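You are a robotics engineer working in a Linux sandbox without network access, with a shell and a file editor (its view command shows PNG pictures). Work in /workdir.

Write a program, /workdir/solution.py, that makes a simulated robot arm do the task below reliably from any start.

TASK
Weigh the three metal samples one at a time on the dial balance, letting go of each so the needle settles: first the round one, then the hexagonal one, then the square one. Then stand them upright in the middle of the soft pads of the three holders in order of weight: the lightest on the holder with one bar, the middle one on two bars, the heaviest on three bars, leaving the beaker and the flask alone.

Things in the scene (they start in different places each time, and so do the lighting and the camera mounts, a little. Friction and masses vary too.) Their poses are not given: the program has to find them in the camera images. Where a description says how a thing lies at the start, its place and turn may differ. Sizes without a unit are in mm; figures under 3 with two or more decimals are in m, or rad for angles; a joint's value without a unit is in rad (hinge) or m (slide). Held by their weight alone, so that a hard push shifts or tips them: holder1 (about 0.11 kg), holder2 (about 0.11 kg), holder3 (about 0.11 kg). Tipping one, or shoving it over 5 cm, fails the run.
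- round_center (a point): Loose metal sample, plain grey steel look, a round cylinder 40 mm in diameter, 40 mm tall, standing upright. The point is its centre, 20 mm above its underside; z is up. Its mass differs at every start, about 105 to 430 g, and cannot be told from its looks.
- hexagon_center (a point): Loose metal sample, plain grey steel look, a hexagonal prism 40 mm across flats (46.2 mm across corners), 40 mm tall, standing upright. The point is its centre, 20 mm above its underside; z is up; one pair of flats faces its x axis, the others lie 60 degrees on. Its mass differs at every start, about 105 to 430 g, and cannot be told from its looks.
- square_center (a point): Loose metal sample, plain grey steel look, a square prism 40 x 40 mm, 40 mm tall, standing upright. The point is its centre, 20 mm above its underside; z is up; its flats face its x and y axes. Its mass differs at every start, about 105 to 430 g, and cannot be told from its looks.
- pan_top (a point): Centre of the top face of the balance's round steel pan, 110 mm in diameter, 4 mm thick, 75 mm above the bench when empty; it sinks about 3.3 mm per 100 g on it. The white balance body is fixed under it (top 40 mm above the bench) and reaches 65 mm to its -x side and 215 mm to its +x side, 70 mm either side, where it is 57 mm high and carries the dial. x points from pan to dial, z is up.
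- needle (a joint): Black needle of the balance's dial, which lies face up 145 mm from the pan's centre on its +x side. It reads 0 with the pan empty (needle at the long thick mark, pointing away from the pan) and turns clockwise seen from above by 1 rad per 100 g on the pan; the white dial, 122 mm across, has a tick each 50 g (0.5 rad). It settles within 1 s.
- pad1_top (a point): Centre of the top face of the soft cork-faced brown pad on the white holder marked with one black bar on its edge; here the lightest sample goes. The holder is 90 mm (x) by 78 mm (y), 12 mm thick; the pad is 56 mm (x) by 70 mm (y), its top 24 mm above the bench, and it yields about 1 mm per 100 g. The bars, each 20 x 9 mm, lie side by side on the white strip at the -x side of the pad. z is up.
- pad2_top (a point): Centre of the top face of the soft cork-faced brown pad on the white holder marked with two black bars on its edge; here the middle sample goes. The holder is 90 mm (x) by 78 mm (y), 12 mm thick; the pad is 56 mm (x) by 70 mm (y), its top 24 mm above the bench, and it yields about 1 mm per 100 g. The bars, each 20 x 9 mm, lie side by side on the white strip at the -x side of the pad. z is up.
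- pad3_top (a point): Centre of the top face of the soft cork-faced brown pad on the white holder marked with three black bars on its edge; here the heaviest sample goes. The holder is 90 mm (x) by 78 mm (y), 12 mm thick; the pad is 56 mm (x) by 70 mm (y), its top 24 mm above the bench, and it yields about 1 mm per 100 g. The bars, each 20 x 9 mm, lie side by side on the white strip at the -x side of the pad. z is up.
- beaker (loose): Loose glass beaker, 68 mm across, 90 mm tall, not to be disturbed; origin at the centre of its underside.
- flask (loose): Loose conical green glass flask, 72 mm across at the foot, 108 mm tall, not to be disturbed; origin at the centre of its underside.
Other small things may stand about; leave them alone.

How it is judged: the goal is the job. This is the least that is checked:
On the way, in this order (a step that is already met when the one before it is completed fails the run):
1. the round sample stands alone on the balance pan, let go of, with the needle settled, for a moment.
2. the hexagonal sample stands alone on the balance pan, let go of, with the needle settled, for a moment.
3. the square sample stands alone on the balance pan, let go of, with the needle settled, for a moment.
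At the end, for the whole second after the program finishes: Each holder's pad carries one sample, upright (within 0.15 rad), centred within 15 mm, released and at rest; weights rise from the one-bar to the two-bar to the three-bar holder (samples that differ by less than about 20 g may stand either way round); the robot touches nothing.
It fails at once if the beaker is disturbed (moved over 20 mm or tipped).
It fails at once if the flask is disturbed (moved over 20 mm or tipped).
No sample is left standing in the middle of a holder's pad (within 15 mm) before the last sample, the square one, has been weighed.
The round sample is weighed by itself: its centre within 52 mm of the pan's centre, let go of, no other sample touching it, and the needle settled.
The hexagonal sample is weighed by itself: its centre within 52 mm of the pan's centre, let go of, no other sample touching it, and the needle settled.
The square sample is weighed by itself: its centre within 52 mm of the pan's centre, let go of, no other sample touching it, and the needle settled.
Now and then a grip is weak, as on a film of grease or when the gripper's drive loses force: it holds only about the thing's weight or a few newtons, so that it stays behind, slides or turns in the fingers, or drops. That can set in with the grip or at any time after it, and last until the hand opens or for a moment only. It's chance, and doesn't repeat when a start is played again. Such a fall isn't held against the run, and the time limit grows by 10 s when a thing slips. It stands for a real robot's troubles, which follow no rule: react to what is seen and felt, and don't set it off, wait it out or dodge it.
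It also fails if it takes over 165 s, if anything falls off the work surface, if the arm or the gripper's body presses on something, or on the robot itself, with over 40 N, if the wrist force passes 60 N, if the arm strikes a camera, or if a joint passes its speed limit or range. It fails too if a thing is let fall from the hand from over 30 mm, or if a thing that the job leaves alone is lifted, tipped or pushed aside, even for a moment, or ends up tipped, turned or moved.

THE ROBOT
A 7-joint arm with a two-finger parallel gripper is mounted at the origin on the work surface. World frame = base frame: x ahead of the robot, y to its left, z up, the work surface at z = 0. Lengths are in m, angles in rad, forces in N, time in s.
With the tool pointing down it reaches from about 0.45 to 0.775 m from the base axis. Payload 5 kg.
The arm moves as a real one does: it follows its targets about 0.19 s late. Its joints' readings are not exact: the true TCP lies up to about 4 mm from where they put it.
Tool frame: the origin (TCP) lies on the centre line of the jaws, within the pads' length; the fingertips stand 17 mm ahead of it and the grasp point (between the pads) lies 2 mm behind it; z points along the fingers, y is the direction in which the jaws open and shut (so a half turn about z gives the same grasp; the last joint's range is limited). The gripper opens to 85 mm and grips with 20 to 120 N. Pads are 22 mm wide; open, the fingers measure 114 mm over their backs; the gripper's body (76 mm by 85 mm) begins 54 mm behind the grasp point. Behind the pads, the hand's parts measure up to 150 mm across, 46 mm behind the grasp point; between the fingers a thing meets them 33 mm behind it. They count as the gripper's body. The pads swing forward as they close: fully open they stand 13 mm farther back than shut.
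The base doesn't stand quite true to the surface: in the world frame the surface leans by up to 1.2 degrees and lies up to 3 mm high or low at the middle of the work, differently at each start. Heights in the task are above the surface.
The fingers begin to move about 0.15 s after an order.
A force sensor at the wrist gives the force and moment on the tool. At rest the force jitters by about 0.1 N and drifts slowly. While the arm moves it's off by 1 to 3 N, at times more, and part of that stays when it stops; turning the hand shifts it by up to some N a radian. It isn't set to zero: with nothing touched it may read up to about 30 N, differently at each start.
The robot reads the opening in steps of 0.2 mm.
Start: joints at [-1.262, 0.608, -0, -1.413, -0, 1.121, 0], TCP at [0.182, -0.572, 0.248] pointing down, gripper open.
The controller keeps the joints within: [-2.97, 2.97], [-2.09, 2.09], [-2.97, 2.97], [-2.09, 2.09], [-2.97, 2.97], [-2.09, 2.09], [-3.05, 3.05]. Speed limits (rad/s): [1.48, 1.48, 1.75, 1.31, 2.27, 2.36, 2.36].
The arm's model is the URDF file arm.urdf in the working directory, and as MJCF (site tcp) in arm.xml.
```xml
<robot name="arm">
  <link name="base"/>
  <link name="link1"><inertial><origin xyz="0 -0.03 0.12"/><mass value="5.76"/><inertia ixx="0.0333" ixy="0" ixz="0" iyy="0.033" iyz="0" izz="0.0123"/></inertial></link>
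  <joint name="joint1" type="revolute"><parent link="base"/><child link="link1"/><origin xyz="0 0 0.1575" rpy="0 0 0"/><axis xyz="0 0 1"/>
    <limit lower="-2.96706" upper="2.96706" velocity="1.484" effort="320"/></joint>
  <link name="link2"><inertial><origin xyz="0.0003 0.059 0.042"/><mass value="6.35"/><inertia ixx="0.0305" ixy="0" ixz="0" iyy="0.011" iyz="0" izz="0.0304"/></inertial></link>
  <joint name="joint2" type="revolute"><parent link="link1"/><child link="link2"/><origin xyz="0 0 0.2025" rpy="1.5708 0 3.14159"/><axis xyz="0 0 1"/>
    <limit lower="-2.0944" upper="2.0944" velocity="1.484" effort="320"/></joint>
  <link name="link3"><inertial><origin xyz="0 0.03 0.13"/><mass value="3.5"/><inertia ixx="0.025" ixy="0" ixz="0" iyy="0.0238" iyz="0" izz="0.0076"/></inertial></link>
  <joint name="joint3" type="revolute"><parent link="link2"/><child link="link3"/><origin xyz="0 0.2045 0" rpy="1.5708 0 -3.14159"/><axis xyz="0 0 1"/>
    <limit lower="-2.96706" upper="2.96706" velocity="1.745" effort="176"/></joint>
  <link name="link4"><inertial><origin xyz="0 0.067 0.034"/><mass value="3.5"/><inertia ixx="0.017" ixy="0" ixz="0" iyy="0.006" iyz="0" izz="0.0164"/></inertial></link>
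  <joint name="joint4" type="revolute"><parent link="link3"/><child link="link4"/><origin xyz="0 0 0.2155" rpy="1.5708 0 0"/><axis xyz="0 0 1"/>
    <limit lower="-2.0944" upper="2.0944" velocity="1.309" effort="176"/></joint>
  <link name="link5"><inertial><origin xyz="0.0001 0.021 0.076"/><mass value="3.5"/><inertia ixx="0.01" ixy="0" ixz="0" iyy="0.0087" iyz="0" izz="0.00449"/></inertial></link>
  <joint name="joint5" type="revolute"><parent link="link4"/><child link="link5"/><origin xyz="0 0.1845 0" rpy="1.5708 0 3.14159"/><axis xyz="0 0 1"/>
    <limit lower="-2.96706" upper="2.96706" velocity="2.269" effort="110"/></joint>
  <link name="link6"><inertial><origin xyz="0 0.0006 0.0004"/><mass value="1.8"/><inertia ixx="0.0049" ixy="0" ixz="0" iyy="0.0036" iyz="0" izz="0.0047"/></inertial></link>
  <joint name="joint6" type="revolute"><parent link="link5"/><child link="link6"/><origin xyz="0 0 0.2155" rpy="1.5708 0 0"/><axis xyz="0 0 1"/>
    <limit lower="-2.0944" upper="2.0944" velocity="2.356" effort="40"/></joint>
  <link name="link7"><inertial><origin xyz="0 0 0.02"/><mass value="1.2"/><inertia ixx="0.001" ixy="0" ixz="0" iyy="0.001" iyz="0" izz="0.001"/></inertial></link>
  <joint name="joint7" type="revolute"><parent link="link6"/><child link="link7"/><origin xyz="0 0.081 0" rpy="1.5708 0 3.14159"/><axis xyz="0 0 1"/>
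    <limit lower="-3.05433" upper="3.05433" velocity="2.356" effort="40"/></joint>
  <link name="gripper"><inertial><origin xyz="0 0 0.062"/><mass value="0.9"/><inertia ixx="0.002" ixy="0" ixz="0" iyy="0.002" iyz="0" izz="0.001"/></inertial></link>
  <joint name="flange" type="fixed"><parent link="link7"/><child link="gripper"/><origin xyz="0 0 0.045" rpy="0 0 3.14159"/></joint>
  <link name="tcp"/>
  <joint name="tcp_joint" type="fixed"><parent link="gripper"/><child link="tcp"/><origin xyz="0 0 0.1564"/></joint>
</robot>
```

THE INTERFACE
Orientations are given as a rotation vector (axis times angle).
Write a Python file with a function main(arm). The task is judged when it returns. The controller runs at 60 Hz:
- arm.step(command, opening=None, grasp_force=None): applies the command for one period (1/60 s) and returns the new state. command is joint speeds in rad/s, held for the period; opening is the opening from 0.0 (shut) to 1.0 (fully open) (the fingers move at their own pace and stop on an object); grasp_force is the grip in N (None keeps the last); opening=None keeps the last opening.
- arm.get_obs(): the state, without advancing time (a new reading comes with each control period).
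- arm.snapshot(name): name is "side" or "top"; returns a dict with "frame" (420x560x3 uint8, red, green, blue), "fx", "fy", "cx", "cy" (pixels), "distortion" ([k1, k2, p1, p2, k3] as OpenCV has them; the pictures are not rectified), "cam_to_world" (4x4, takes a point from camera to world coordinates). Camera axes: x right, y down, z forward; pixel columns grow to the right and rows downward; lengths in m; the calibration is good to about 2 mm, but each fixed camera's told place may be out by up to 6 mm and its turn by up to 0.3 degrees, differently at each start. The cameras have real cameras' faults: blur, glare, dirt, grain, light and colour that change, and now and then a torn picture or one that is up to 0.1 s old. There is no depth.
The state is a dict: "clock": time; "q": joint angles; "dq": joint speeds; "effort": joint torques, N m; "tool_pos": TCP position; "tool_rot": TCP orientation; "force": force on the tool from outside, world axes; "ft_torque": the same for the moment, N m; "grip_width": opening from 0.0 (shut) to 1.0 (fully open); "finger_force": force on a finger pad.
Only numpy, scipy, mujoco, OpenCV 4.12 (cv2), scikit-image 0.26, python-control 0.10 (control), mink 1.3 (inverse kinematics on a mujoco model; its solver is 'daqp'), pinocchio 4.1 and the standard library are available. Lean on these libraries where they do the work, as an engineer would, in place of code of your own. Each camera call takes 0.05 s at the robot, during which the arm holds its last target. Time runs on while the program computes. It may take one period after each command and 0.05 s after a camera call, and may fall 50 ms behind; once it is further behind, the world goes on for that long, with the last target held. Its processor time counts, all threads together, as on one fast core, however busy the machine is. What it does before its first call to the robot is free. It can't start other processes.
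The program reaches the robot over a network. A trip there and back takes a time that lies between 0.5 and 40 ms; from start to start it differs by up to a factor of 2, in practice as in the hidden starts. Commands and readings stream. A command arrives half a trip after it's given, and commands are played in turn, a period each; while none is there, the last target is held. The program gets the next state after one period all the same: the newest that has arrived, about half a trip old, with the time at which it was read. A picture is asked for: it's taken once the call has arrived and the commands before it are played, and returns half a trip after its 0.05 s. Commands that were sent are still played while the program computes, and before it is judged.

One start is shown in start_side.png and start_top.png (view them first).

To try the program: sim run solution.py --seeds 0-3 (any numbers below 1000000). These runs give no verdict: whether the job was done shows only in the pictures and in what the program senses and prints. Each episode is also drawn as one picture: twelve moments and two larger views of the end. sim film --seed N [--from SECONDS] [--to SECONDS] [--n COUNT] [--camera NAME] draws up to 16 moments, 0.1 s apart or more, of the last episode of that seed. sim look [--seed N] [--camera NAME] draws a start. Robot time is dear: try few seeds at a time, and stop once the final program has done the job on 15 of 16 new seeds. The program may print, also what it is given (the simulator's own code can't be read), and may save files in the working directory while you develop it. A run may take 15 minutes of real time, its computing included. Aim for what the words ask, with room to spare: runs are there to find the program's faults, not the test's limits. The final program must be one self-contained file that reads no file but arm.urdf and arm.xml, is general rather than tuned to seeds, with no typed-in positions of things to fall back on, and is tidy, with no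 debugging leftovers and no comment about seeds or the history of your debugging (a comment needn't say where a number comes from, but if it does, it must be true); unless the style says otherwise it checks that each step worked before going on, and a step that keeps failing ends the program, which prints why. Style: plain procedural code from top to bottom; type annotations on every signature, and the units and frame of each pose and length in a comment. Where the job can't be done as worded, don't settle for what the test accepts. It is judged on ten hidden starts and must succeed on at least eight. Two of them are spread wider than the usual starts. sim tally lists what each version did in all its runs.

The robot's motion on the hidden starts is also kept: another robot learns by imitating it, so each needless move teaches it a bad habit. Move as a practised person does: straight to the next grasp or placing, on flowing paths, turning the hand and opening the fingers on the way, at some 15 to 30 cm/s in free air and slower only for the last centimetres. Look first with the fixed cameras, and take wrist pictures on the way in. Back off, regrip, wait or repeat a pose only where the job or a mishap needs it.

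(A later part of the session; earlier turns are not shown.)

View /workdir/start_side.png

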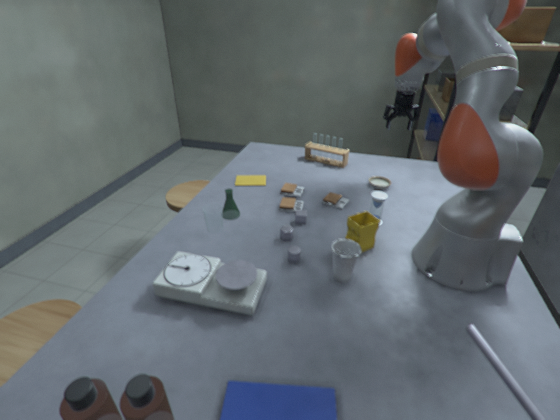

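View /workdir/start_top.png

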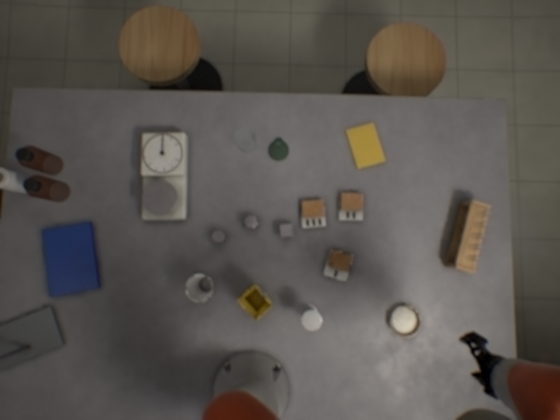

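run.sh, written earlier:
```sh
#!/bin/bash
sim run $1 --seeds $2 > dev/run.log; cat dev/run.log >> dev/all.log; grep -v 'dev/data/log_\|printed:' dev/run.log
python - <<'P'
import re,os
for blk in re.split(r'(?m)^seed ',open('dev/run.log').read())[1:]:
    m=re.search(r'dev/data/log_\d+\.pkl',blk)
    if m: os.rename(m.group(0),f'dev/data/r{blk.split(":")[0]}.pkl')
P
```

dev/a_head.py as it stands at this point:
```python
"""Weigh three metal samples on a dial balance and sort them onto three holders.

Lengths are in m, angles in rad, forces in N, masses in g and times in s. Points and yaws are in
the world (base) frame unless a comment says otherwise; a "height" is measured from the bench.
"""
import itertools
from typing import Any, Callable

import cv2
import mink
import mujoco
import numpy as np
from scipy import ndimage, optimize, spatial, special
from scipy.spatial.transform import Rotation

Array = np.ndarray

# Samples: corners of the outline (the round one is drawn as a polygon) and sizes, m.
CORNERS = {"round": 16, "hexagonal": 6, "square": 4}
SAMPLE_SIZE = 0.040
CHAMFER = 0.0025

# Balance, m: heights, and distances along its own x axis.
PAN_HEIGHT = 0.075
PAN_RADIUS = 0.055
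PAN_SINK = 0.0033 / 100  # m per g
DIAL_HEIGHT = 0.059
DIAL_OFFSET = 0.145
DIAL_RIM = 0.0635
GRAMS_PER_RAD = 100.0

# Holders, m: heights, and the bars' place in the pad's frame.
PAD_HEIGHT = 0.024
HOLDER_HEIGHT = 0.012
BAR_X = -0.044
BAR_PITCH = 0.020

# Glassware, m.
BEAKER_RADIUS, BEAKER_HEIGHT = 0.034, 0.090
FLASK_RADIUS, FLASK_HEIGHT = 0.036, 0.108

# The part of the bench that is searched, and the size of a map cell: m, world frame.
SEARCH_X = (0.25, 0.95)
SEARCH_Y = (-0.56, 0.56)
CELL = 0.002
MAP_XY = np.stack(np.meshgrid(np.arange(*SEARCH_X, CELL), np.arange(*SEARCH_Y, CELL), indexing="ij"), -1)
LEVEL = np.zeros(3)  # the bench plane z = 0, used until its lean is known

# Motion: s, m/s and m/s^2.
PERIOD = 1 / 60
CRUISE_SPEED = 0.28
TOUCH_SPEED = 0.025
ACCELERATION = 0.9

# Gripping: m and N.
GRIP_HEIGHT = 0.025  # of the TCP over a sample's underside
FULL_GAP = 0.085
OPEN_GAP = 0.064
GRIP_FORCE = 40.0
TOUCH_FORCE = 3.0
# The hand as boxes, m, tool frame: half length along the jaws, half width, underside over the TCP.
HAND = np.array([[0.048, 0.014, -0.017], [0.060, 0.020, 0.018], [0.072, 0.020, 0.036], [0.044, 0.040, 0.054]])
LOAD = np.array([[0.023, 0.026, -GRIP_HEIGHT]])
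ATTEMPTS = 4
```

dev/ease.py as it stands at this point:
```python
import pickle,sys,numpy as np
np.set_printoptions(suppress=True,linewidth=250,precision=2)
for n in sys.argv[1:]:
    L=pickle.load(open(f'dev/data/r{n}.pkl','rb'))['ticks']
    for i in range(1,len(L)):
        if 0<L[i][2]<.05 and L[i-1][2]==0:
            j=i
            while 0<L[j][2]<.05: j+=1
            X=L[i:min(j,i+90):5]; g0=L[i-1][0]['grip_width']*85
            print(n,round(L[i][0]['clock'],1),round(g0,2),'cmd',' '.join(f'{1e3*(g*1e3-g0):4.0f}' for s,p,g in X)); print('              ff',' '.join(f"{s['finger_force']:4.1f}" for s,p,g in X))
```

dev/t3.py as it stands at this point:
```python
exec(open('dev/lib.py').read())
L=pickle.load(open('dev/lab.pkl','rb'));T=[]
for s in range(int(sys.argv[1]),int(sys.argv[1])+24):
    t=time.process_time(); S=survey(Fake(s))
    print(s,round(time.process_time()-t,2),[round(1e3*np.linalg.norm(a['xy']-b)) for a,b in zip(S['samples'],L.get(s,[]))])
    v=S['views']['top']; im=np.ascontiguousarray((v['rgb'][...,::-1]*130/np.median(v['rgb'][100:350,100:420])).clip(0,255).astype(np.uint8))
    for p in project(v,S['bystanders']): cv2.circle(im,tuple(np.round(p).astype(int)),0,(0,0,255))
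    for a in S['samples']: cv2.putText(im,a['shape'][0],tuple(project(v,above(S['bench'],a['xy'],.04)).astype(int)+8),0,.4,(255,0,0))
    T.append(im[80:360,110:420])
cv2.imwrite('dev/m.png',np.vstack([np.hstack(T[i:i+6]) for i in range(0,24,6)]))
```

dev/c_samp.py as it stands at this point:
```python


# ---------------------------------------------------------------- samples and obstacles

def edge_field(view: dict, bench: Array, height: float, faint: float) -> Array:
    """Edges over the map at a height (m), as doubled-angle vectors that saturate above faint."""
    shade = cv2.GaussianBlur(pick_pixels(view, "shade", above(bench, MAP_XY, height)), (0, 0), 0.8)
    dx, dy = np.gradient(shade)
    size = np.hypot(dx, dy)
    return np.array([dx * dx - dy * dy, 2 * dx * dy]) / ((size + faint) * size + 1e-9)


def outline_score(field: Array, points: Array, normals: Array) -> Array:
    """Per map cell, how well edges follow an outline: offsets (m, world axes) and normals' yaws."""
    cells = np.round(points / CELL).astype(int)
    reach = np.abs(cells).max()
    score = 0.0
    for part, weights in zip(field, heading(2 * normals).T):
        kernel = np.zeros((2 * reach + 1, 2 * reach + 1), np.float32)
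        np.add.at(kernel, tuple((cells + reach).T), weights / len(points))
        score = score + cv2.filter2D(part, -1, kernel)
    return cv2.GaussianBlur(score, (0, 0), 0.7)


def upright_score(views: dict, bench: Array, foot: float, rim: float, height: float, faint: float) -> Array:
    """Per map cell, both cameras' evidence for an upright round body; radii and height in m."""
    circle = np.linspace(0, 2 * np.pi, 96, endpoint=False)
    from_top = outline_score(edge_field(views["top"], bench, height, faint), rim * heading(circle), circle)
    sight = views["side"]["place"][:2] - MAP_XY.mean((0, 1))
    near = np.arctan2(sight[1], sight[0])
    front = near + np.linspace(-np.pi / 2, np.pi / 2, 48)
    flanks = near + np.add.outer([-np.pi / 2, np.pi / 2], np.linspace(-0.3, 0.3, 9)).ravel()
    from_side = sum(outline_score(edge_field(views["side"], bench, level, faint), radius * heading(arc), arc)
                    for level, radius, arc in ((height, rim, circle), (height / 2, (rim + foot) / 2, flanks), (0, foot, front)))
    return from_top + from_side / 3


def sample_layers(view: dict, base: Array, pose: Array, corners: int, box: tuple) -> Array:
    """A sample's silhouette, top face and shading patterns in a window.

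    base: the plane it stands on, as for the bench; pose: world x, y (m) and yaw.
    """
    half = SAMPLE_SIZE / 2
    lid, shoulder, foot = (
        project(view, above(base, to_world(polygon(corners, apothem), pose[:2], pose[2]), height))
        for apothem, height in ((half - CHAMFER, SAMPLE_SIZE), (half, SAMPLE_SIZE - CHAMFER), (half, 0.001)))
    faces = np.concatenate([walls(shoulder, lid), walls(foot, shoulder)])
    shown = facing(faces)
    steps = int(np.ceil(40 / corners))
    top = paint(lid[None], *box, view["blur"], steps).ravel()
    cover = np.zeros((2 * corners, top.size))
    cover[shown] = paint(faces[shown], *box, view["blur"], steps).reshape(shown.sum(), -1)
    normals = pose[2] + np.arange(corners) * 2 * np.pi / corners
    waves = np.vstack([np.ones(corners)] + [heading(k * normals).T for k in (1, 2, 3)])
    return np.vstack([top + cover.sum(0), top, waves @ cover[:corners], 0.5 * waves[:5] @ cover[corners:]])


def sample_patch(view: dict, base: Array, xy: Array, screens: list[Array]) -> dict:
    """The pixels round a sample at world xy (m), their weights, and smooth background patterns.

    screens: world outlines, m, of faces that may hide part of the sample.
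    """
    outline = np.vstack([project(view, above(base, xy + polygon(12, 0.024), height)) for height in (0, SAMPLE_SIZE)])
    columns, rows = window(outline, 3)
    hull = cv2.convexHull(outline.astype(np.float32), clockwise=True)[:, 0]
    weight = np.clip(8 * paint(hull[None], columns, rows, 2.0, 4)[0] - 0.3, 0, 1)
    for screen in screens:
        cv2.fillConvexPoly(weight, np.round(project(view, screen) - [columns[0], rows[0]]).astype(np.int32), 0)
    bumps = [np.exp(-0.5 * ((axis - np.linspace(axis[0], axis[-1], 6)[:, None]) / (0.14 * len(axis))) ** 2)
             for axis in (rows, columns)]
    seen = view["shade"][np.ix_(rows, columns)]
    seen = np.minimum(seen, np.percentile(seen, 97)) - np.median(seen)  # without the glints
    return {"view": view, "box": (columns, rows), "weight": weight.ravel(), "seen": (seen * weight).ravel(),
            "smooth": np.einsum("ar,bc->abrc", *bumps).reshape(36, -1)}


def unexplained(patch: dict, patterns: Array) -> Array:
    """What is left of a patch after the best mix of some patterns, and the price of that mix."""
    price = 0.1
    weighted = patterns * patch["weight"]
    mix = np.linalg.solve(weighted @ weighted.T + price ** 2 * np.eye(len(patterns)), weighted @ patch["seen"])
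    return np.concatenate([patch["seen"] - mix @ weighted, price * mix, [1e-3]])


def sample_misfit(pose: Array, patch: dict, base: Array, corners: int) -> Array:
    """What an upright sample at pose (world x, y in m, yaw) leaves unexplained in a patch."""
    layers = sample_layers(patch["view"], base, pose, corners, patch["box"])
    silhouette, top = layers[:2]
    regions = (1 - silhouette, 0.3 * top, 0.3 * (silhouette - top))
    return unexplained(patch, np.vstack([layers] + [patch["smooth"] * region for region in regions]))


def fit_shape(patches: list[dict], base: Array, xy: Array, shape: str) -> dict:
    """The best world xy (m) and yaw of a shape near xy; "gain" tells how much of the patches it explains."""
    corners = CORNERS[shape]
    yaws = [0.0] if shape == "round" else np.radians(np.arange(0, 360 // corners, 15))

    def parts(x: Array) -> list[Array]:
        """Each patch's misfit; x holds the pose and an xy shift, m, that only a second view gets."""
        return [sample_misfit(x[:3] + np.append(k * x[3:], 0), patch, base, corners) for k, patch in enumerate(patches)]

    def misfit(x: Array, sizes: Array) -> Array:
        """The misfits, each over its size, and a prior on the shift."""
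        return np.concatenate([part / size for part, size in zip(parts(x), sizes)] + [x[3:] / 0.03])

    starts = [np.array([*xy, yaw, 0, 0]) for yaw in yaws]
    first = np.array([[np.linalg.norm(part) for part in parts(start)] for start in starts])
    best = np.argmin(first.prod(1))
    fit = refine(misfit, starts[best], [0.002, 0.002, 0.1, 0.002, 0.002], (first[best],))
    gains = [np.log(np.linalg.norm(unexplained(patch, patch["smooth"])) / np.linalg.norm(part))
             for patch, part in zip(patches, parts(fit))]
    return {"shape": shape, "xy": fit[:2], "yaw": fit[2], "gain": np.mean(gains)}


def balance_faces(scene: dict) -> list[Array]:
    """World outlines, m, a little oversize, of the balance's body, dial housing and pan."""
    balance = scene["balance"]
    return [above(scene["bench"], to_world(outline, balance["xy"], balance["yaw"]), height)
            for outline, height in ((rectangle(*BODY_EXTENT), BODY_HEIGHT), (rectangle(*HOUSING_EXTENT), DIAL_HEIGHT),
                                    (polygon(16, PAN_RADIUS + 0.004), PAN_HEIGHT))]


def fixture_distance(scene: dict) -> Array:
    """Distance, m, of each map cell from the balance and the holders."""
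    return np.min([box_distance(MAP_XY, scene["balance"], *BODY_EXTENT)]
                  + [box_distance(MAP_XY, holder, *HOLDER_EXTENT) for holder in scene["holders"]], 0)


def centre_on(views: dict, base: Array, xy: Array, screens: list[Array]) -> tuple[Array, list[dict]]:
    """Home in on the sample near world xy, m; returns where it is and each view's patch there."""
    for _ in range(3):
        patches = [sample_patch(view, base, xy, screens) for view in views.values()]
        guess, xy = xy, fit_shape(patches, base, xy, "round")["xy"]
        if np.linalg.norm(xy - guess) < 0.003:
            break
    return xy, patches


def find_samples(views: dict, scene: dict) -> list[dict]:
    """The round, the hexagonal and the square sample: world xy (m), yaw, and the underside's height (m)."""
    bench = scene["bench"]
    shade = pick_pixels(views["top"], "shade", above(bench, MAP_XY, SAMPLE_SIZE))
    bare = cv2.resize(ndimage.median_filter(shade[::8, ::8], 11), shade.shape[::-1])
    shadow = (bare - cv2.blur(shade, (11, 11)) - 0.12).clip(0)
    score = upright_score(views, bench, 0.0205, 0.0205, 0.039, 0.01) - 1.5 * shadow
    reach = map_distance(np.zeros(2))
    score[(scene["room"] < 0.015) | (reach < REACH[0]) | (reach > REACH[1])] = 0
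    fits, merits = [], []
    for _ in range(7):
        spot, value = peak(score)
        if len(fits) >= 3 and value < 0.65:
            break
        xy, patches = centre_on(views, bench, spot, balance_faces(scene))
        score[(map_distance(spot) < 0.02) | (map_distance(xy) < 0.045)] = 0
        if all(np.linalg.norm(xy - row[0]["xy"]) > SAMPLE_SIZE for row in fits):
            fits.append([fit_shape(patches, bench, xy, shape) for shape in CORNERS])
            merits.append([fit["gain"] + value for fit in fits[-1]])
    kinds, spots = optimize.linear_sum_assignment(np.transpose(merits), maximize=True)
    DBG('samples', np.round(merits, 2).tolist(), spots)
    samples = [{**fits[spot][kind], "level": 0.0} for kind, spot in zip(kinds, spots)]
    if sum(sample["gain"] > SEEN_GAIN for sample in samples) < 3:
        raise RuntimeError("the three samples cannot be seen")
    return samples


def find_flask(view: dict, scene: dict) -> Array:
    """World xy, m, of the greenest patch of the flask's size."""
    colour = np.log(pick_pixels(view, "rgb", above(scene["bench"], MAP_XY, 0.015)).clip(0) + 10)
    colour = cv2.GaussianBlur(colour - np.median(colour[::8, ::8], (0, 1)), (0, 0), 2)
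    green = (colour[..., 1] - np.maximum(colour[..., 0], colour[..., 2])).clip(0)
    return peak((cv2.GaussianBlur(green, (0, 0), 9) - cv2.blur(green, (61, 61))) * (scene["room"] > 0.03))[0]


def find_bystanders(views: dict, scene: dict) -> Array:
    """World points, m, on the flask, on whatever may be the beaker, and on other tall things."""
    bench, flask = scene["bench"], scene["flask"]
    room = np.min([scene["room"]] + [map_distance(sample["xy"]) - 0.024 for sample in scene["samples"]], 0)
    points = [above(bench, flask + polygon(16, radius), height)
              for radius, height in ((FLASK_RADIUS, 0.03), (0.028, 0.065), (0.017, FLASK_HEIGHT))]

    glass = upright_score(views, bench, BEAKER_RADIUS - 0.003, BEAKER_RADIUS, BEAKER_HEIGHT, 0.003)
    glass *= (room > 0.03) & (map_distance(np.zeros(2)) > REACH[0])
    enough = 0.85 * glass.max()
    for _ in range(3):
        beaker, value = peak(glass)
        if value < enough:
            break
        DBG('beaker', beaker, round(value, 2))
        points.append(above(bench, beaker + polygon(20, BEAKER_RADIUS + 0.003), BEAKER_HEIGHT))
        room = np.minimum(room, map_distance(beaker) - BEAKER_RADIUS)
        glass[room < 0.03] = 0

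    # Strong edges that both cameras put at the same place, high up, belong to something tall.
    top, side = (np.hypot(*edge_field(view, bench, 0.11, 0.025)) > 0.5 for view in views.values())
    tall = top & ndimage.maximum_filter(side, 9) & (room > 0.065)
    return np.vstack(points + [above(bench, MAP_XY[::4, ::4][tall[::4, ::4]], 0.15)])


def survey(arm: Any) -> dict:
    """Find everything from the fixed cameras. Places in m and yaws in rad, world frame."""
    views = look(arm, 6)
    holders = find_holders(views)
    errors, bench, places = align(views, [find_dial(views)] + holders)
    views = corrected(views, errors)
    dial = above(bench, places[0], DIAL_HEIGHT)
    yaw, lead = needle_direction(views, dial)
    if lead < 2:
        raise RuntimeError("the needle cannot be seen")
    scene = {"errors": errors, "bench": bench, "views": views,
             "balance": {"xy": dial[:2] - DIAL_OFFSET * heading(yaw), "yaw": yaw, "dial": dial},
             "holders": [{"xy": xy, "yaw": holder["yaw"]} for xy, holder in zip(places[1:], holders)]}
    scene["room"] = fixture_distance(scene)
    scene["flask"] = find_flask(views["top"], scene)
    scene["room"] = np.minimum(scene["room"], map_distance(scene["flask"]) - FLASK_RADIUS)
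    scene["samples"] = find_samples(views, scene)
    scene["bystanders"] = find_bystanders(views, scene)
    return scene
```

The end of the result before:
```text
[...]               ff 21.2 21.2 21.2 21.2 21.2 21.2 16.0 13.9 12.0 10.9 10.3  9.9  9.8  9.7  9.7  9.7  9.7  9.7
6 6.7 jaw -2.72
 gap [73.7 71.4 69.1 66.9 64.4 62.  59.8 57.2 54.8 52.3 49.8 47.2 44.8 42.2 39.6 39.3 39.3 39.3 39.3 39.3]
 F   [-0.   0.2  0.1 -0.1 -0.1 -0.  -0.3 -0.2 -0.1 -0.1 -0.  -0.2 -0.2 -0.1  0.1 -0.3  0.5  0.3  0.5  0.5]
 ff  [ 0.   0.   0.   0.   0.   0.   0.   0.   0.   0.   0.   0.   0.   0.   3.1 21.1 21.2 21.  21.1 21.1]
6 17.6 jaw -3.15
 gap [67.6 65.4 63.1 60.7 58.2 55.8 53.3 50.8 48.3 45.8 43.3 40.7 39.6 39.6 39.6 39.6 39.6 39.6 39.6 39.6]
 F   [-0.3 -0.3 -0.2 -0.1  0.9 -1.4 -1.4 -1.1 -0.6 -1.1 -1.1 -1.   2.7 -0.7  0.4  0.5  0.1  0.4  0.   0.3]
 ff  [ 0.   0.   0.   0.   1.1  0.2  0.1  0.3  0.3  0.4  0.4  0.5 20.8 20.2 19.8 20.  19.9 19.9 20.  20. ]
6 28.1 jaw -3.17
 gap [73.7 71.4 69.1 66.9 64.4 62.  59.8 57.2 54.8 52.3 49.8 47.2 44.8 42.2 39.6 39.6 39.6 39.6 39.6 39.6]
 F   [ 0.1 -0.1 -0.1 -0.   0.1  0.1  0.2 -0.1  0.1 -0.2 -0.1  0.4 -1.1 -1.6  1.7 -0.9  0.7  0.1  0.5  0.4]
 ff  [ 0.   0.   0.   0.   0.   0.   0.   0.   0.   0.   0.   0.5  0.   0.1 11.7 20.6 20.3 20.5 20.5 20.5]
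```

```bash
cd /workdir; python - <<'E'
exec(open('dev/ed.py').read())
f='dev/a_head.py'
rep(f,'OPEN_GAP = 0.064\n','OPEN_GAP = 0.064\nSHUT_GAP = 0.030\n'); rep(f,'EASED_FORCE = 10.0','EASED_FORCE = 12.0')
f='dev/d_move.py'
setfn(f,'ease_grip','''
def ease_grip(robot: dict) -> None:
    """Steer the finger gap for one period towards the eased grip force, slowly, as the fingers answer late."""
    force = robot["states"][-1]["finger_force"]
    if robot["gap"] == SHUT_GAP:
        robot["gap"] = finger_gap(robot) - 0.0002 + 1.2e-5 * (force - GRIP_FORCE)
    robot["gap"] += PERIOD * np.clip(5e-5 * (force - EASED_FORCE), -0.0004, 0.0004)
''')
rep(f,'robot["gap"] > 0)','robot["gap"] > SHUT_GAP)'); rep(f,'45 if robot["gap"] == 0 and','60 if robot["gap"] == SHUT_GAP and'); rep(f,'robot["gap"] = 0.0\n','robot["gap"] = SHUT_GAP\n')
f='dev/e_job.py'
rep(f,'np.hypot(*way[:2]) > 0.004','np.hypot(*way[:2]) > 0.007')
rep(f,'''    scene["offsets"].append(np.clip(offset * np.sign(pushes[first]), -0.01, 0.01))''','''    shove = pushes[first:max(first + 1, len(pushes) - 7)].sum()  # until the other finger arrives
    scene["offsets"].append(min(offset, 0.008) * np.clip(shove, -1, 1))''')
rep(f,"round(pushes[first], 1)","round(shove, 1)")
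rep('dev/ease.py','L[i-1][2]==0','L[i-1][2]==.03 and L[i][2]>.03')
E
cat > dev/t5.py <<'E'
exec(open('dev/lib.py').read())
VERB[0]=False; rng=np.random.default_rng(0)
for s in range(int(sys.argv[1]),24,4):
    S=survey(Fake(s));V=S['views'];o=[]
    for a in S['samples']:
        R=[]
        for k in range(4):
            xy,p=centre_on(V,S['bench'],a['xy']+.009*heading(k*np.pi/2+.4),balance_faces(S)); f=fit_shape(p,S['bench'],xy,a['shape']); R.append([*(f['xy']-a['xy'])*1e3,np.degrees(wrap(f['yaw']-a['yaw'],2*np.pi/CORNERS[a['shape']]))])
        o.append(np.abs(R).max(0).round(1))
    print(s,*o)
E
export OPENBLAS_NUM_THREADS=1; seq 0 3 | xargs -P4 -n1 python dev/t5.py
```

```text
3 [ 5.8  0.3 10.1] [0.8 0.9 0.9] [0.8 0.5 1.3]
7 [0.6 0.8 2. ] [2.2 0.5 0.7] [1.3 4.2 2.6]
11 [0.8 0.3 3.2] [4.  4.8 1.3] [1.2 3.5 0.4]
15 [0.5 0.4 2.5] [0.1 0.3 0.8] [5.4 1.1 0.1]
19 [0.4 0.2 0.5] [2.5 0.7 0.7] [0.4 2.7 1. ]
23 [5.1 3.1 7.5] [2.3 4.4 2.6] [0.3 0.3 0.2]
0 [0.1 0.1 2.2] [3.  5.7 3.9] [0.4 0.8 0.2]
4 [0.1 0.2 1.3] [5.8 1.6 2.8] [3.2 1.9 0.9]
8 [0.1 0.1 4.1] [3.2 0.9 0.3] [0.6 1.5 0.6]
12 [0.  0.1 0.8] [0.3 0.3 0.7] [1.9 0.4 0.8]
16 [0.  0.  0.3] [3.5 3.5 0.8] [1.2 1.  0.9]
20 [0.2 0.  0.4] [0.3 0.4 0.9] [2.  0.8 0.3]
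1 [0.  0.4 0.4] [0.1 0.1 0.2] [1.  0.3 0.3]
5 [0.8 0.9 2.2] [1.7 3.7 0.5] [1.2 7.2 1.4]
9 [2.  4.6 9.2] [0.2 0.2 0.1] [3.6 2.5 0.4]
13 [0.4 5.4 4. ] [0.4 0.1 0.3] [0.1 0.3 0.7]
17 [0.8 1.1 1.3] [1.  2.8 0.2] [2.  1.9 1.2]
21 [2.8 3.1 4.4] [0.2 0.2 0.5] [0.5 5.4 1.1]
2 [0.7 3.2 2.5] [0.3 0.4 0.2] [1.2 4.3 1.9]
6 [0.3 0.4 1. ] [4.9 5.6 3.9] [0.4 0.2 0.4]
10 [0.4 2.8 3.2] [2.9 2.2 2.3] [0.8 1.2 1.3]
14 [0.2 0.4 1.4] [0.4 0.1 0.6] [0.8 0.6 0.8]
18 [0.1 0.  0.2] [0.6 1.5 0.5] [0.8 0.5 0.7]
22 [0.4 0.1 2.8] [1.  1.9 0.8] [4.9 0.6 0.4]
```

```bash
cd /workdir; python - <<'E'
exec(open('dev/ed.py').read())
f='dev/c_samp.py'
rep(f,'''    starts = [np.array([*xy, yaw, 0, 0]) for yaw in yaws]
    first = np.array([[np.linalg.norm(part) for part in parts(start)] for start in starts])
    best = np.argmin(first.prod(1))
    fit = refine(misfit, starts[best], [0.002, 0.002, 0.1, 0.002, 0.002], (first[best],))
    gains = [np.log(np.linalg.norm(unexplained(patch, patch["smooth"])) / np.linalg.norm(part))
             for patch, part in zip(patches, parts(fit))]
''','''    def sizes(x: Array) -> Array:
        """The size of each patch's misfit."""
        return np.array([np.linalg.norm(part) for part in parts(x)])

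    fit = min((np.array([*xy, yaw, 0, 0]) for yaw in yaws), key=lambda x: sizes(x).prod())
    for hop in (0.005, 0.0025):  # m; hops get past the false fits that shadow edges make
        shifts = np.pad(polygon(6, hop), ((0, 1), (0, 3)))
        fit = min(fit + shifts, key=lambda x: sizes(x).prod())
    fit = refine(misfit, fit, [0.002, 0.002, 0.1, 0.002, 0.002], (sizes(fit),))
    gains = np.log([np.linalg.norm(unexplained(patch, patch["smooth"])) for patch in patches] / sizes(fit))
''')
rep(f,'def misfit(x: Array, sizes: Array)','def misfit(x: Array, scales: Array)'); rep(f,'part / size for part, size in zip(parts(x), sizes)','part / scale for part, scale in zip(parts(x), scales)'); rep(f,'each over its size','each over its scale')
rep(f,'np.linalg.norm(xy - guess) < 0.003','np.linalg.norm(xy - guess) < 0.005')
rep(f,'view["blur"], 8)','view["blur"], 7)')
E
export OPENBLAS_NUM_THREADS=1; seq 0 3 | xargs -P4 -n1 python dev/t5.py; python dev/t3.py 0 | grep -v '^holders\|^dial\|^align\|^beaker' | paste - -
```

```text
0 [0.1 0.3 0.4] [2.7 2.7 2.4] [0.5 0.8 0.5]
4 [0.  0.  0.1] [0.  0.7 0.4] [0.1 0.4 0.4]
8 [0.2 0.1 0.9] [2.5 0.7 0.2] [0.8 3.3 1. ]
12 [0.  0.1 1.9] [0.2 0.2 0.5] [1.4 0.3 0.4]
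16 [0. 0. 0.] [0.2 0.3 0.1] [0.9 2.3 1. ]
20 [0.1 0.  0.5] [0.5 0.2 0.1] [0.4 0.3 0.4]
3 [0.1 0.5 0.9] [0.3 0.3 1.2] [0.6 0.7 1.6]
7 [0.2 0.4 1. ] [0.4 0.2 0.3] [0.4 0.1 0.3]
11 [0.7 0.3 2.7] [ 0.6  7.7 24.2] [2.  1.3 0.8]
15 [0.5 0.4 2.5] [0.1 0.3 0.6] [0.2 0.2 0.2]
19 [0.3 0.2 0.6] [0.8 0.5 0.2] [1.4 1.4 1.4]
23 [0.2 0.  1.7] [0.  0.9 0.3] [0.4 0.5 0.7]
1 [0.1 4.2 0.1] [0.1 0.1 0.2] [1.1 0.2 0.3]
5 [0.7 0.3 2.5] [2.2 6.  1.2] [1.3 7.2 1.6]
9 [1.4 3.7 7. ] [0.2 0.2 0.3] [2.7 1.3 1. ]
13 [0.4 0.9 0.6] [0.3 0.1 0.6] [0.3 0.2 0.6]
17 [0.2 0.1 0.3] [1.4 3.1 1.3] [1.  1.  0.6]
21 [0.9 0.1 2.4] [0.4 0.4 0.2] [1.4 0.9 0.6]
2 [0.7 0.2 1.8] [1.2 0.8 0.7] [1.3 0.9 0.9]
6 [0.2 0.4 1.1] [0.5 0.3 0.5] [0.4 0.3 0.7]
10 [0.4 2.4 6.5] [0.7 1.4 0.6] [0.3 0.7 0.6]
14 [0.2 0.4 1. ] [0.7 0.1 0.5] [1.  0.5 0.7]
18 [0.1 0.  0.5] [0.1 0.3 0.5] [1.1 0.8 0.7]
22 [0.1 0.1 0.7] [0.8 1.  0.7] [4.3 1.2 0.8]
samples [[2.61, 2.37, 2.12], [2.11, 2.24, 1.98], [1.69, 1.72, 2.27]] [0 1 2]	0 1.69 [0, 3, 2]
samples [[2.44, 2.27, 2.02], [2.23, 2.49, 2.02], [1.7, 1.69, 2.12]] [0 1 2]	1 1.6 [4, 1, 3]
samples [[1.87, 2.0, 1.71], [1.95, 1.87, 1.66], [1.75, 1.76, 1.99], [0.84, 0.83, 0.92], [1.11, 1.09, 1.1]] [1 0 2]	2 2.44 [3, 2, 3]
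samples [[1.98, 1.85, 1.62], [1.71, 1.84, 1.63], [1.86, 1.87, 2.35], [1.42, 1.41, 1.28]] [0 1 2]	3 2.14 [2, 1, 3]
samples [[2.15, 1.98, 1.73], [1.86, 2.11, 1.75], [1.32, 1.31, 1.5], [1.14, 1.15, 1.16]] [0 1 2]	4 2.04 [1, 1, 3]
samples [[2.38, 2.54, 2.02], [2.04, 2.03, 2.41], [2.06, 2.02, 1.73]] [2 0 1]	5 1.71 [2, 2, 3]
samples [[2.24, 2.12, 1.83], [1.52, 1.6, 1.45], [1.42, 1.43, 1.8]] [0 1 2]	6 1.8 [2, 5, 1]
samples [[2.51, 2.32, 2.0], [2.29, 2.47, 2.02], [1.68, 1.63, 2.01], [1.41, 1.4, 1.29]] [0 1 2]	7 2.09 [1, 3, 4]
samples [[2.73, 2.56, 2.22], [2.1, 2.36, 1.89], [1.9, 1.86, 2.47]] [0 1 2]	8 1.6 [1, 3, 2]
samples [[2.39, 2.27, 2.03], [2.18, 2.39, 1.94], [1.5, 1.53, 2.03]] [0 1 2]	9 1.71 [1, 1, 1]
samples [[2.3, 2.11, 1.95], [1.38, 1.4, 1.66], [1.61, 1.66, 1.37]] [0 2 1]	10 1.56 [2, 4, 4]
samples [[2.5, 2.27, 2.0], [1.46, 1.43, 1.84], [1.4, 1.59, 1.3]] [0 2 1]	11 1.69 [1, 3, 1]
samples [[3.0, 2.69, 2.27], [2.61, 2.8, 2.19], [1.68, 1.64, 2.17]] [0 1 2]	12 1.64 [0, 1, 2]
samples [[2.82, 2.46, 2.16], [2.28, 2.43, 2.05], [1.62, 1.58, 2.13]] [0 1 2]	13 1.54 [0, 2, 3]
samples [[2.21, 2.29, 2.0], [2.67, 2.51, 2.17], [1.95, 1.94, 2.37], [1.42, 1.44, 1.44]] [1 0 2]	14 1.78 [2, 2, 2]
samples [[2.76, 2.85, 2.42], [2.65, 2.47, 2.25], [1.99, 1.98, 2.52]] [1 0 2]	15 1.67 [1, 3, 3]
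samples [[1.97, 2.08, 1.72], [2.36, 2.18, 1.76], [1.64, 1.63, 1.94]] [1 0 2]	16 1.5 [2, 2, 3]
samples [[2.01, 2.16, 1.79], [1.54, 1.59, 1.91], [1.77, 1.73, 1.51]] [2 0 1]	17 1.73 [31, 1, 1]
samples [[2.49, 2.32, 1.97], [1.71, 1.95, 1.65], [1.37, 1.37, 1.74], [1.28, 1.24, 1.14]] [0 1 2]	18 2.05 [1, 3, 3]
samples [[2.29, 2.52, 2.04], [2.63, 2.5, 2.11], [1.55, 1.55, 2.14]] [1 0 2]	19 1.52 [2, 2, 1]
samples [[2.6, 2.33, 2.08], [1.87, 2.14, 1.77], [1.7, 1.65, 2.19]] [0 1 2]	20 1.5 [3, 3, 4]
samples [[2.54, 2.33, 2.05], [1.97, 2.1, 1.72], [1.75, 1.79, 2.2], [1.34, 1.29, 1.31]] [0 1 2]	21 2.09 [0, 3, 3]
samples [[2.65, 2.4, 2.09], [1.94, 1.96, 2.21], [1.96, 2.12, 1.78]] [0 2 1]	22 1.66 [2, 2, 1]
samples [[2.73, 2.51, 2.19], [2.04, 2.18, 1.86], [1.47, 1.44, 1.98]] [0 1 2]	23 1.53 [2, 2, 5]
```

```bash
cd /workdir; cat dev/[a-e]_*.py dev/dbg.py dev/truth.py > dev/try.py; dev/run.sh dev/try.py 9-11 | grep -v 'weighs\|felt'; python dev/ease.py 9 10 11 | grep ff
```

```text
seed 9: ran (60.92 s, 2.98 s of it while the program computed)
  peaks (forces smoothed over 0.04 s; joint_speed as a share of its limit): {'wrist_N': 8.13, 'joint_speed': 0.7}
    2.8 samples [[2.41, 2.28, 2.03], [2.2, 2.43, 1.92], [1.47, 1.49, 2.02]] [0 1 2]
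    7.7 grip round 39.3 [ 0.422  0.144  0.023 -2.965  0.   ] [0.062]
    12.4 read 140 [144. 144.]
    12.9 grip round 39.2 [ 0.591  0.288  0.09  -3.227  0.   ] [0.006]
    18.6 grip hexagonal 39.6 [ 0.486 -0.001  0.024 -2.924  0.   ] [0.051]
    23.5 read 154 [409. 412.]
    24.4 grip hexagonal 39.5 [ 0.592  0.287  0.082 -2.924  0.   ] [0.005]
    30.4 grip square 39.6 [ 0.634  0.077  0.022 -3.636  0.   ] [0.028]
    35.1 read 168 [146. 146.]
    35.7 grip square 39.5 [ 0.594  0.288  0.091 -3.636  0.   ] [0.008]
    39.6 touch [-0.627  0.244  3.159] over -3.1
    42.5 grip hexagonal 39.5 [ 0.483 -0.002  0.024 -3.971  0.   ] [0.059]
    46.0 touch [-0.692  0.137  3.066] over -2.3
    49.9 grip round 39.3 [ 0.419  0.145  0.024 -3.619  0.   ] [0.095]
    54.1 touch [-0.543  0.411  3.173] over -1.2
    56.3 pad round ['side'] 0.08 [ 1. -1.] 1.06
    56.5 pad square ['side'] -0.01 [0.7 1.9] 0.63
    56.6 pad hexagonal ['side'] 0.01 [2.8 8.1] 0.78
    59.0 pad round ['top', 'side'] 0.08 [1.  1.1] 0.94
    59.2 pad square ['top', 'side'] -0.01 [ 0.2 -1.8] 0.81
    59.5 pad hexagonal ['top', 'side'] 0.01 [1.3 6. ] 0.94
    Done; from one bar to three: round, square, hexagonal
seed 10: ran (61.24 s, 2.65 s of it while the program computed)
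  peaks (forces smoothed over 0.04 s; joint_speed as a share of its limit): {'wrist_N': 7.71, 'joint_speed': 0.57}
    2.7 samples [[2.3, 2.12, 1.95], [1.37, 1.39, 1.65], [1.6, 1.65, 1.36]] [0 2 1]
    6.5 grip round 39.3 [ 0.482 -0.08   0.024 -2.979  0.   ] [0.023]
    11.8 read 182 [188. 188.]
    12.4 grip round 39.2 [ 0.6    0.278  0.094 -3.241  0.   ] [0.009]
    19.1 grip hexagonal 39.6 [ 0.58   0.155  0.025 -3.588  0.   ] [0.016]
    23.6 read 163 [227. 228.]
    24.2 grip hexagonal 39.5 [ 0.602  0.278  0.092 -3.588  0.   ] [0.007]
    29.6 grip square 39.6 [ 0.527 -0.001  0.025 -4.056  0.   ] [0.05]
    34.6 read 187 [305. 306.]
    35.3 grip square 39.5 [ 0.601  0.277  0.09  -3.795  0.   ] [0.006]
    40.0 touch [-0.818  0.677  3.012] over -5.6
    43.7 grip hexagonal 39.6 [ 0.581  0.114  0.025 -3.588  0.   ] [0.055]
    47.8 touch [-0.613  0.449  3.24 ] over -3.1
    50.9 grip round 39.3 [ 0.472 -0.08   0.025 -3.634  0.   ] [0.024]
    53.9 touch [-1.06   0.533  3.226] over -4.0
    56.1 pad round ['side'] -0.04 [-1.6 -3.6] 0.37
    56.2 pad hexagonal ['side'] -0.19 [ 0.9 -0.5] 0.83
    56.3 pad square ['side'] -0.13 [-0.4  7.4] 0.65
    59.5 pad round ['top', 'side'] -0.01 [0.9 0.3] 0.68
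    59.6 pad hexagonal ['top', 'side'] -0.19 [2.9 3.2] 1.04
    59.8 pad square ['top', 'side'] -0.11 [0.3 3.4] 0.95
    Done; from one bar to three: round, hexagonal, square
seed 11: ran (63.33 s, 2.73 s of it while the program computed)
  peaks (forces smoothed over 0.04 s; joint_speed as a share of its limit): {'wrist_N': 7.77, 'joint_speed': 0.51}
    2.8 samples [[2.39, 2.19, 1.94], [1.4, 1.39, 1.78], [1.44, 1.67, 1.36]] [0 2 1]
    7.2 grip round 39.2 [ 0.67  -0.012  0.025 -2.388  0.   ] [0.029]
    12.4 read 69 [168. 169.]
    13.1 grip round 39.0 [ 0.539  0.3    0.091 -2.388  0.   ] [0.008]
    19.4 grip hexagonal 39.5 [ 0.517  0.12   0.025 -1.901  0.   ] [0.037]
    24.0 read 142 [390. 391.]
    24.9 grip hexagonal 39.3 [ 0.538  0.297  0.086 -1.901  0.   ] [0.005]
    30.4 grip square 39.5 [ 0.583  0.007  0.025 -2.525  0.   ] [0.037]
    35.3 read 100 [174. 175.]
    36.0 grip square 39.5 [ 0.539  0.299  0.092 -2.525  0.   ] [0.008]
    39.8 touch [-1.028  0.397  3.118] over -2.6
    43.0 grip hexagonal 39.5 [ 0.516  0.117  0.025 -2.949  0.   ] [0.047]
    The hexagonal sample slipped out of the fingers.
    43.8 lost [0.516 0.117 0.058] [ 0.    -0.     0.032]
    45.4 grip hexagonal 39.5 [ 0.516  0.117  0.025 -2.949  0.   ] [0.047]
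    49.2 touch [-0.369  0.883  3.083] over 1.7
    52.9 grip round 39.2 [ 0.68  -0.022  0.025 -2.781  0.   ] [0.023]
    56.3 touch [-0.815  0.124  3.127] over -1.8
    58.5 pad round ['side'] -0.02 [2.9 0.3] 0.55
    58.5 pad square ['side'] 0.07 [ 1.9 -2.2] 0.53
    58.6 pad hexagonal ['side'] -0.07 [2.9 8.9] 0.47
    61.6 pad round ['top', 'side'] 0.0 [ 0.2 -0.9] 0.76
    61.8 pad square ['top', 'side'] 0.09 [ 3.  -1.3] 0.82
    61.9 pad hexagonal ['top', 'side'] -0.05 [-0.9  1.9] 0.84
    Done; from one bar to three: round, square, hexagonal
seed 9 drawn, picture: /workdir/pics/film_37_9.png
seed 10 drawn, picture: /workdir/pics/film_37_10.png
seed 11 drawn, picture: /workdir/pics/film_37_11.png
3 run
              ff 20.7 20.7 20.7 20.7 20.3 19.0 17.7 16.5 15.4 14.6 13.9 13.4 13.0 12.9 12.7 12.6
              ff 26.9 26.9 26.9 25.2 23.6 22.2 20.9 19.6 18.3 17.0 15.8 14.8 14.1 13.5 13.1 12.8
              ff 20.7 20.7 20.7 20.7 20.7 20.7 20.3 18.9 17.4 16.0 14.9 14.0 13.5 13.0 12.7 12.5
              ff 26.7 26.7 26.7 26.7 25.4 23.8 22.1 20.6 19.0 17.5 16.0 14.8 13.8 13.1 12.7 12.4
              ff 20.5 20.5 20.5 20.5 19.1 17.0 14.9 13.1 11.9 11.2 11.0 11.0 11.1 11.2 11.2 11.2
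              ff 29.8 29.8 29.8 24.8 22.0 19.9 17.8 15.7 13.7 12.3 11.4 11.0 11.0 11.0 11.0 11.0 11.0 11.0
              ff 20.7 20.7 20.7 20.7 20.7 20.7 20.7 20.7 19.2 17.1 15.1 13.3 12.1 11.4 11.1 11.0 11.1 11.2
              ff 21.0 21.0 21.0 21.0 21.0 21.0 21.0 21.0 20.3 19.0 17.7 16.5 15.4 14.5 13.9 13.4 13.0 12.8
              ff 20.7 20.7 20.7 20.7 20.7 19.6 18.3 16.9 15.7 14.7 14.0 13.6 13.1 12.9 12.7 12.5
              ff 26.8 26.8 26.8 26.4 24.9 23.5 22.1 20.7 19.3 18.0 16.7 15.5 14.5 13.8 13.3 12.9
              ff 20.5 20.5 20.5 20.5 20.4 18.4 16.4 14.6 13.3 12.5 12.0 12.0 11.9 12.0 12.0 12.0
              ff 30.1 30.1 30.1 26.6 24.0 21.9 20.0 18.3 16.6 15.1 14.0 13.2 12.7 12.3 12.2 12.0
              ff 20.5 20.5 20.5 20.5 20.5 19.4 17.6 15.8 14.3 13.2 12.5 12.4 12.2 12.2 12.2 12.2
              ff 29.6 29.6 29.6 27.4 25.2 23.3 21.4 19.7 18.0 16.4 15.0 14.0 13.2 12.7 12.4 12.2 12.1 12.1
              ff 20.4 20.4 20.4 20.4 20.4 18.6 16.8 15.2 14.0 13.1 12.5 12.2 12.0 11.9 11.9 11.9 11.9 11.9
              ff 20.4 20.4 20.4 20.4 20.4 19.6 18.2 16.9 15.7 14.7 14.0 13.4 13.0 12.7 12.5 12.3 12.2 12.2
              ff 21.1 21.1 21.1 21.1 21.1 21.1 21.1 19.9 18.7 17.5 16.4 15.4 14.6 14.0 13.5 13.3
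              ff 26.5 26.5 26.5 26.5 26.5 26.0 24.7 23.5 22.2 21.0 19.8 18.6 17.4 16.3 15.3 14.6
              ff 20.7 20.7 20.7 20.7 20.7 20.7 19.7 17.9 16.2 14.7 13.4 12.6 12.0 11.9 11.8 11.8
              ff 28.9 28.9 28.9 27.8 26.0 24.2 22.5 20.8 19.1 17.3 15.6 14.1 13.0 12.3 11.9 11.7
              ff 20.4 20.4 20.4 20.4 20.4 20.4 20.4 20.2 18.5 16.7 15.1 13.8 12.9 12.4 12.2 12.0
              ff 29.4 29.4 29.4 23.0 20.1 18.4 16.7 15.2 14.0 13.2 12.6 12.3 12.1 12.0 11.9 11.9 11.9 12.0
              ff 20.7 20.7 20.7 20.7 20.7 20.7 20.6 19.1 17.7 16.2 15.1 14.1 13.5 13.1 12.8 12.7 12.6
              ff 20.4 20.4 20.4 20.4 20.4 20.4 20.4 20.3 19.1 18.0 16.8 15.8 15.0 14.3 13.8 13.4 13.2 13.0
```

```bash
cd /workdir; python - <<'E'
exec(open('dev/ed.py').read())
rep('dev/a_head.py','EASING_HEIGHT = 0.028','EASING_HEIGHT = 0.05')
rep('dev/e_job.py','(beyond + EASING_HEIGHT, 0.045)','(beyond + 0.028, 0.045)')
rep('dev/d_move.py','np.clip(5e-5 * (force - EASED_FORCE), -0.0004, 0.0004)','np.clip(5e-5 * (force - EASED_FORCE), -0.0005, 0.0005)')
E
cat > dev/inject.py <<'E'
_carry=carry; _N=[0]
class _Wrap:
    def __init__(s,a): s.a=a; s.trig=None; s.n=0
    def __getattr__(s,k): return getattr(s.a,k)
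    def step(s,v,o,f):
        if s.trig and s.trig(s.a.get_obs()['tool_pos']): s.trig=None; s.n=12; print('INJECT drop')
        if s.n: s.n-=1; o=.55
        return s.a.step(v,o,f)
def carry(robot,scene,sample,pose,feel):
    if not isinstance(robot['arm'],_Wrap): robot['arm']=_Wrap(robot['arm'])
    _N[0]+=1; d=PLAN.get(_N[0])
    if d and d>0: robot['arm'].trig=lambda p:np.linalg.norm(p[:2]-pose[:2])<d
    if d and d<0:
        print('INJECT slide',d); release(robot); follow(robot,np.array([robot['pose'],robot['pose']-[0,0,d,0,0]]),[(0,.1)]); grip(robot)
    return _carry(robot,scene,sample,pose,feel)
E
cat > dev/inj.sh <<'E'
(cat dev/[a-e]_*.py dev/dbg.py dev/inject.py; echo "PLAN=$2") > dev/drill.py; dev/run.sh dev/drill.py $1 | grep -v 'weighs\|felt'
E
sh dev/inj.sh 13 '{1:.075,4:.12}'; sh dev/inj.sh 14 '{2:-.010,4:-.018,5:.11,7:.10}'
```

```text
seed 13: ran (73.91 s, 2.98 s of it while the program computed)
  peaks (forces smoothed over 0.04 s; joint_speed as a share of its limit): {'wrist_N': 5.78, 'joint_speed': 0.68}
    2.5 samples [[2.84, 2.46, 2.13], [2.24, 2.43, 2.05], [1.6, 1.61, 2.11]] [0 1 2]
    7.1 grip round 39.2 [ 0.486  0.178  0.026 -2.719  0.   ] [0.031]
    INJECT drop
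    The round sample slipped out of the fingers.
    8.8 lost [0.588 0.316 0.142] [0.102 0.138 0.115]
    12.8 again [(array([0.583, 0.317]), 0.06817488996007617, False, 0.33, 1.14), (array([0.584, 0.324]), 0.06817488996007617, True, 0.33, 0.72)]
    15.8 grip round 39.2 [ 0.583  0.317  0.095 -3.471  0.   ] [0.001]
    19.6 read 171 [206. 208.]
    20.2 grip round 39.2 [ 0.593  0.325  0.094 -3.471  0.   ] [0.008]
    26.0 grip hexagonal 39.5 [ 0.593 -0.031  0.025 -3.765  0.   ] [0.05]
    INJECT drop
    The hexagonal sample slipped out of the fingers.
    28.1 lost [0.594 0.29  0.143] [0.001 0.321 0.117]
    31.9 again [(array([0.591, 0.29 ]), 0.07076670389928776, False, 0.25, 0.83), (array([0.589, 0.293]), 0.07076670389928776, True, 0.25, 0.44)]
    35.1 grip hexagonal 39.5 [ 0.591  0.29   0.097 -3.698  0.   ] [0.101]
    39.0 read 172 [128. 128.]
    39.6 grip hexagonal 39.5 [ 0.593  0.325  0.097 -3.698  0.   ] [0.077]
    46.2 grip square 39.5 [ 0.617  0.135  0.026 -2.317  0.   ] [0.03]
    50.8 read 186 [409. 410.]
    51.7 grip square 39.5 [ 0.593  0.325  0.088 -2.317  0.   ] [0.009]
    55.9 touch [-1.083  0.833  3.138] over -3.2
    58.9 grip hexagonal 39.5 [ 0.593 -0.031  0.026 -2.651  0.   ] [0.077]
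    62.3 touch [-1.053  0.675  3.323] over -2.3
    66.3 grip round 39.2 [ 0.486  0.178  0.027 -2.686  0.   ] [0.033]
    70.1 touch [-1.104  0.24   3.06 ] over -3.9
    72.2 pad hexagonal ['side'] -0.04 [ 1.  -1.6] 0.75
    72.3 pad round ['side'] -0.05 [-0.3  2.1] 0.7
    72.5 pad square ['side'] -0.09 [0.2 6.4] 0.38
    Done; from one bar to three: hexagonal, round, square
seed 13 drawn, picture: /workdir/pics/film_38_13.png
1 run
seed 14: ran (114.87 s, 7.88 s of it while the program computed)
  peaks (forces smoothed over 0.04 s; joint_speed as a share of its limit): {'wrist_N': 28.26, 'joint_speed': 0.8}
    3.1 samples [[2.2, 2.28, 1.99], [2.69, 2.52, 2.18], [1.96, 1.95, 2.38], [1.42, 1.43, 1.47]] [1 0 2]
    7.0 grip round 39.2 [ 0.518 -0.066  0.025 -2.924  0.   ] [0.03]
    The round sample slipped out of the fingers.
    7.9 lost [ 0.519 -0.061  0.062] [0.001 0.005 0.037]
    9.7 grip round 39.2 [ 0.518 -0.066  0.025 -2.924  0.   ] [0.03]
    INJECT slide -0.01
    13.8 touch [-0.253 -1.433  3.023] over 9.9
    15.8 read 195 [153. 152.]
    16.7 grip round 39.0 [ 0.585  0.298  0.094 -2.924  0.   ] [0.014]
    22.8 grip hexagonal 39.5 [ 0.629  0.026  0.025 -2.611  0.   ] [0.045]
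    INJECT slide -0.018
    26.5 touch [ 0.087 -1.83   5.18 ] over 11.8
    28.5 read 354 [359. 359.]
    29.6 grip hexagonal 39.3 [ 0.586  0.298  0.091 -2.611  0.   ] [0.008]
    INJECT drop
    The hexagonal sample slipped out of the fingers.
    31.5 lost [0.627 0.041 0.088] [ 0.04  -0.258 -0.003]
    35.3 again [(array([0.628, 0.053]), 0.0, False, 0.4, 0.62), (array([0.628, 0.054]), 0.0, True, 0.4, 0.85), (array([0.623, 0.098]), 0.0, False, 0.3, 0.55), (array([0.623, 0.099]), 0.0, True, 0.3, 0.53)]
    The hexagonal sample lies on its side; standing it up.
    39.4 grip hexagonal 44.8 [0.628 0.046 0.028 0.028 0.785] [0.013]
    44.4 touch [-0.626  0.444  6.904] over -13.3
    49.3 again [(array([0.457, 0.048]), 0.0, False, 0.38, 1.02), (array([0.463, 0.059]), 0.0, True, 0.38, 0.6), (array([0.457, 0.048]), 0.0, False, 0.28, 1.0), (array([0.461, 0.047]), 0.0, True, 0.28, 0.48)]
    52.0 grip hexagonal 39.8 [ 0.457  0.048  0.024 -0.67   0.   ] [0.038]
    The hexagonal sample slipped out of the fingers.
    52.8 lost [0.46  0.047 0.06 ] [ 0.004 -0.001  0.036]
    54.6 grip hexagonal 39.9 [ 0.457  0.048  0.024 -0.67   0.   ] [0.038]
    INJECT drop
    The hexagonal sample slipped out of the fingers.
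    56.2 lost [0.612 0.018 0.082] [ 0.155 -0.03   0.058]
    60.7 again [(array([0.68 , 0.064]), 0.0, False, 0.45, 0.84), (array([0.681, 0.064]), 0.0, True, 0.45, 0.7), (array([0.696, 0.02 ]), 0.0, False, 0.28, 0.35), (array([0.698, 0.021]), 0.0, True, 0.28, 0.45), (array([0.664, 0.097]), 0.0, False, 0.27, 0.48), (array([0.664, 0.083]), 0.0, True, 0.27, 0.76)]
    63.6 grip hexagonal 47.4 [ 0.68   0.064  0.025 -1.336  0.   ] [0.018]
    70.0 grip square 39.6 [0.57  0.092 0.025 0.286 0.   ] [0.052]
    74.7 read 146 [326. 326.]
    75.6 grip square 39.5 [0.586 0.298 0.087 0.286 0.   ] [0.007]
    79.8 touch [-0.791  0.585  3.259] over -1.7
    The hexagonal sample could not be gripped; looking for it.
    87.5 again [(array([0.627, 0.019]), 0.0, False, 0.47, 0.69), (array([0.63, 0.02]), 0.0, True, 0.47, 0.81), (array([ 0.647, -0.019]), 0.0, False, 0.27, 0.38), (array([ 0.651, -0.013]), 0.0, True, 0.27, 0.57), (array([0.622, 0.056]), 0.0, False, 0.26, 0.39), (array([0.62 , 0.056]), 0.0, True, 0.26, 0.37)]
    The hexagonal sample lies on its side; standing it up.
    90.5 grip hexagonal 44.6 [ 0.624  0.015  0.028 -0.916  0.785] [0.046]
    95.1 touch [-1.173  0.582  4.088] over -8.9
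    99.5 again [(array([0.608, 0.027]), 0.0, False, 0.38, 1.12), (array([0.611, 0.029]), 0.0, True, 0.38, 0.62), (array([0.581, 0.049]), 0.0, False, 0.24, 0.31), (array([0.582, 0.056]), 0.0, True, 0.24, 0.26)]
    102.3 grip hexagonal 39.6 [ 0.608  0.027  0.025 -0.65   0.   ] [0.053]
    105.2 touch [-0.731  0.28   3.08 ] over -1.2
    108.2 grip round 39.3 [ 0.518 -0.066  0.025 -0.568  0.   ] [0.041]
    110.9 touch [-0.626  0.182  3.047] over -2.0
    113.1 pad round ['side'] 0.15 [ 1.5 -2.4] 0.65
    113.3 pad square ['side'] 0.03 [2.4 1.2] 0.44
    113.4 pad hexagonal ['side'] 0.07 [-3.7  4.3] 0.62
    Done; from one bar to three: round, square, hexagonal
seed 14 drawn, picture: /workdir/pics/film_39_14.png
1 run
```

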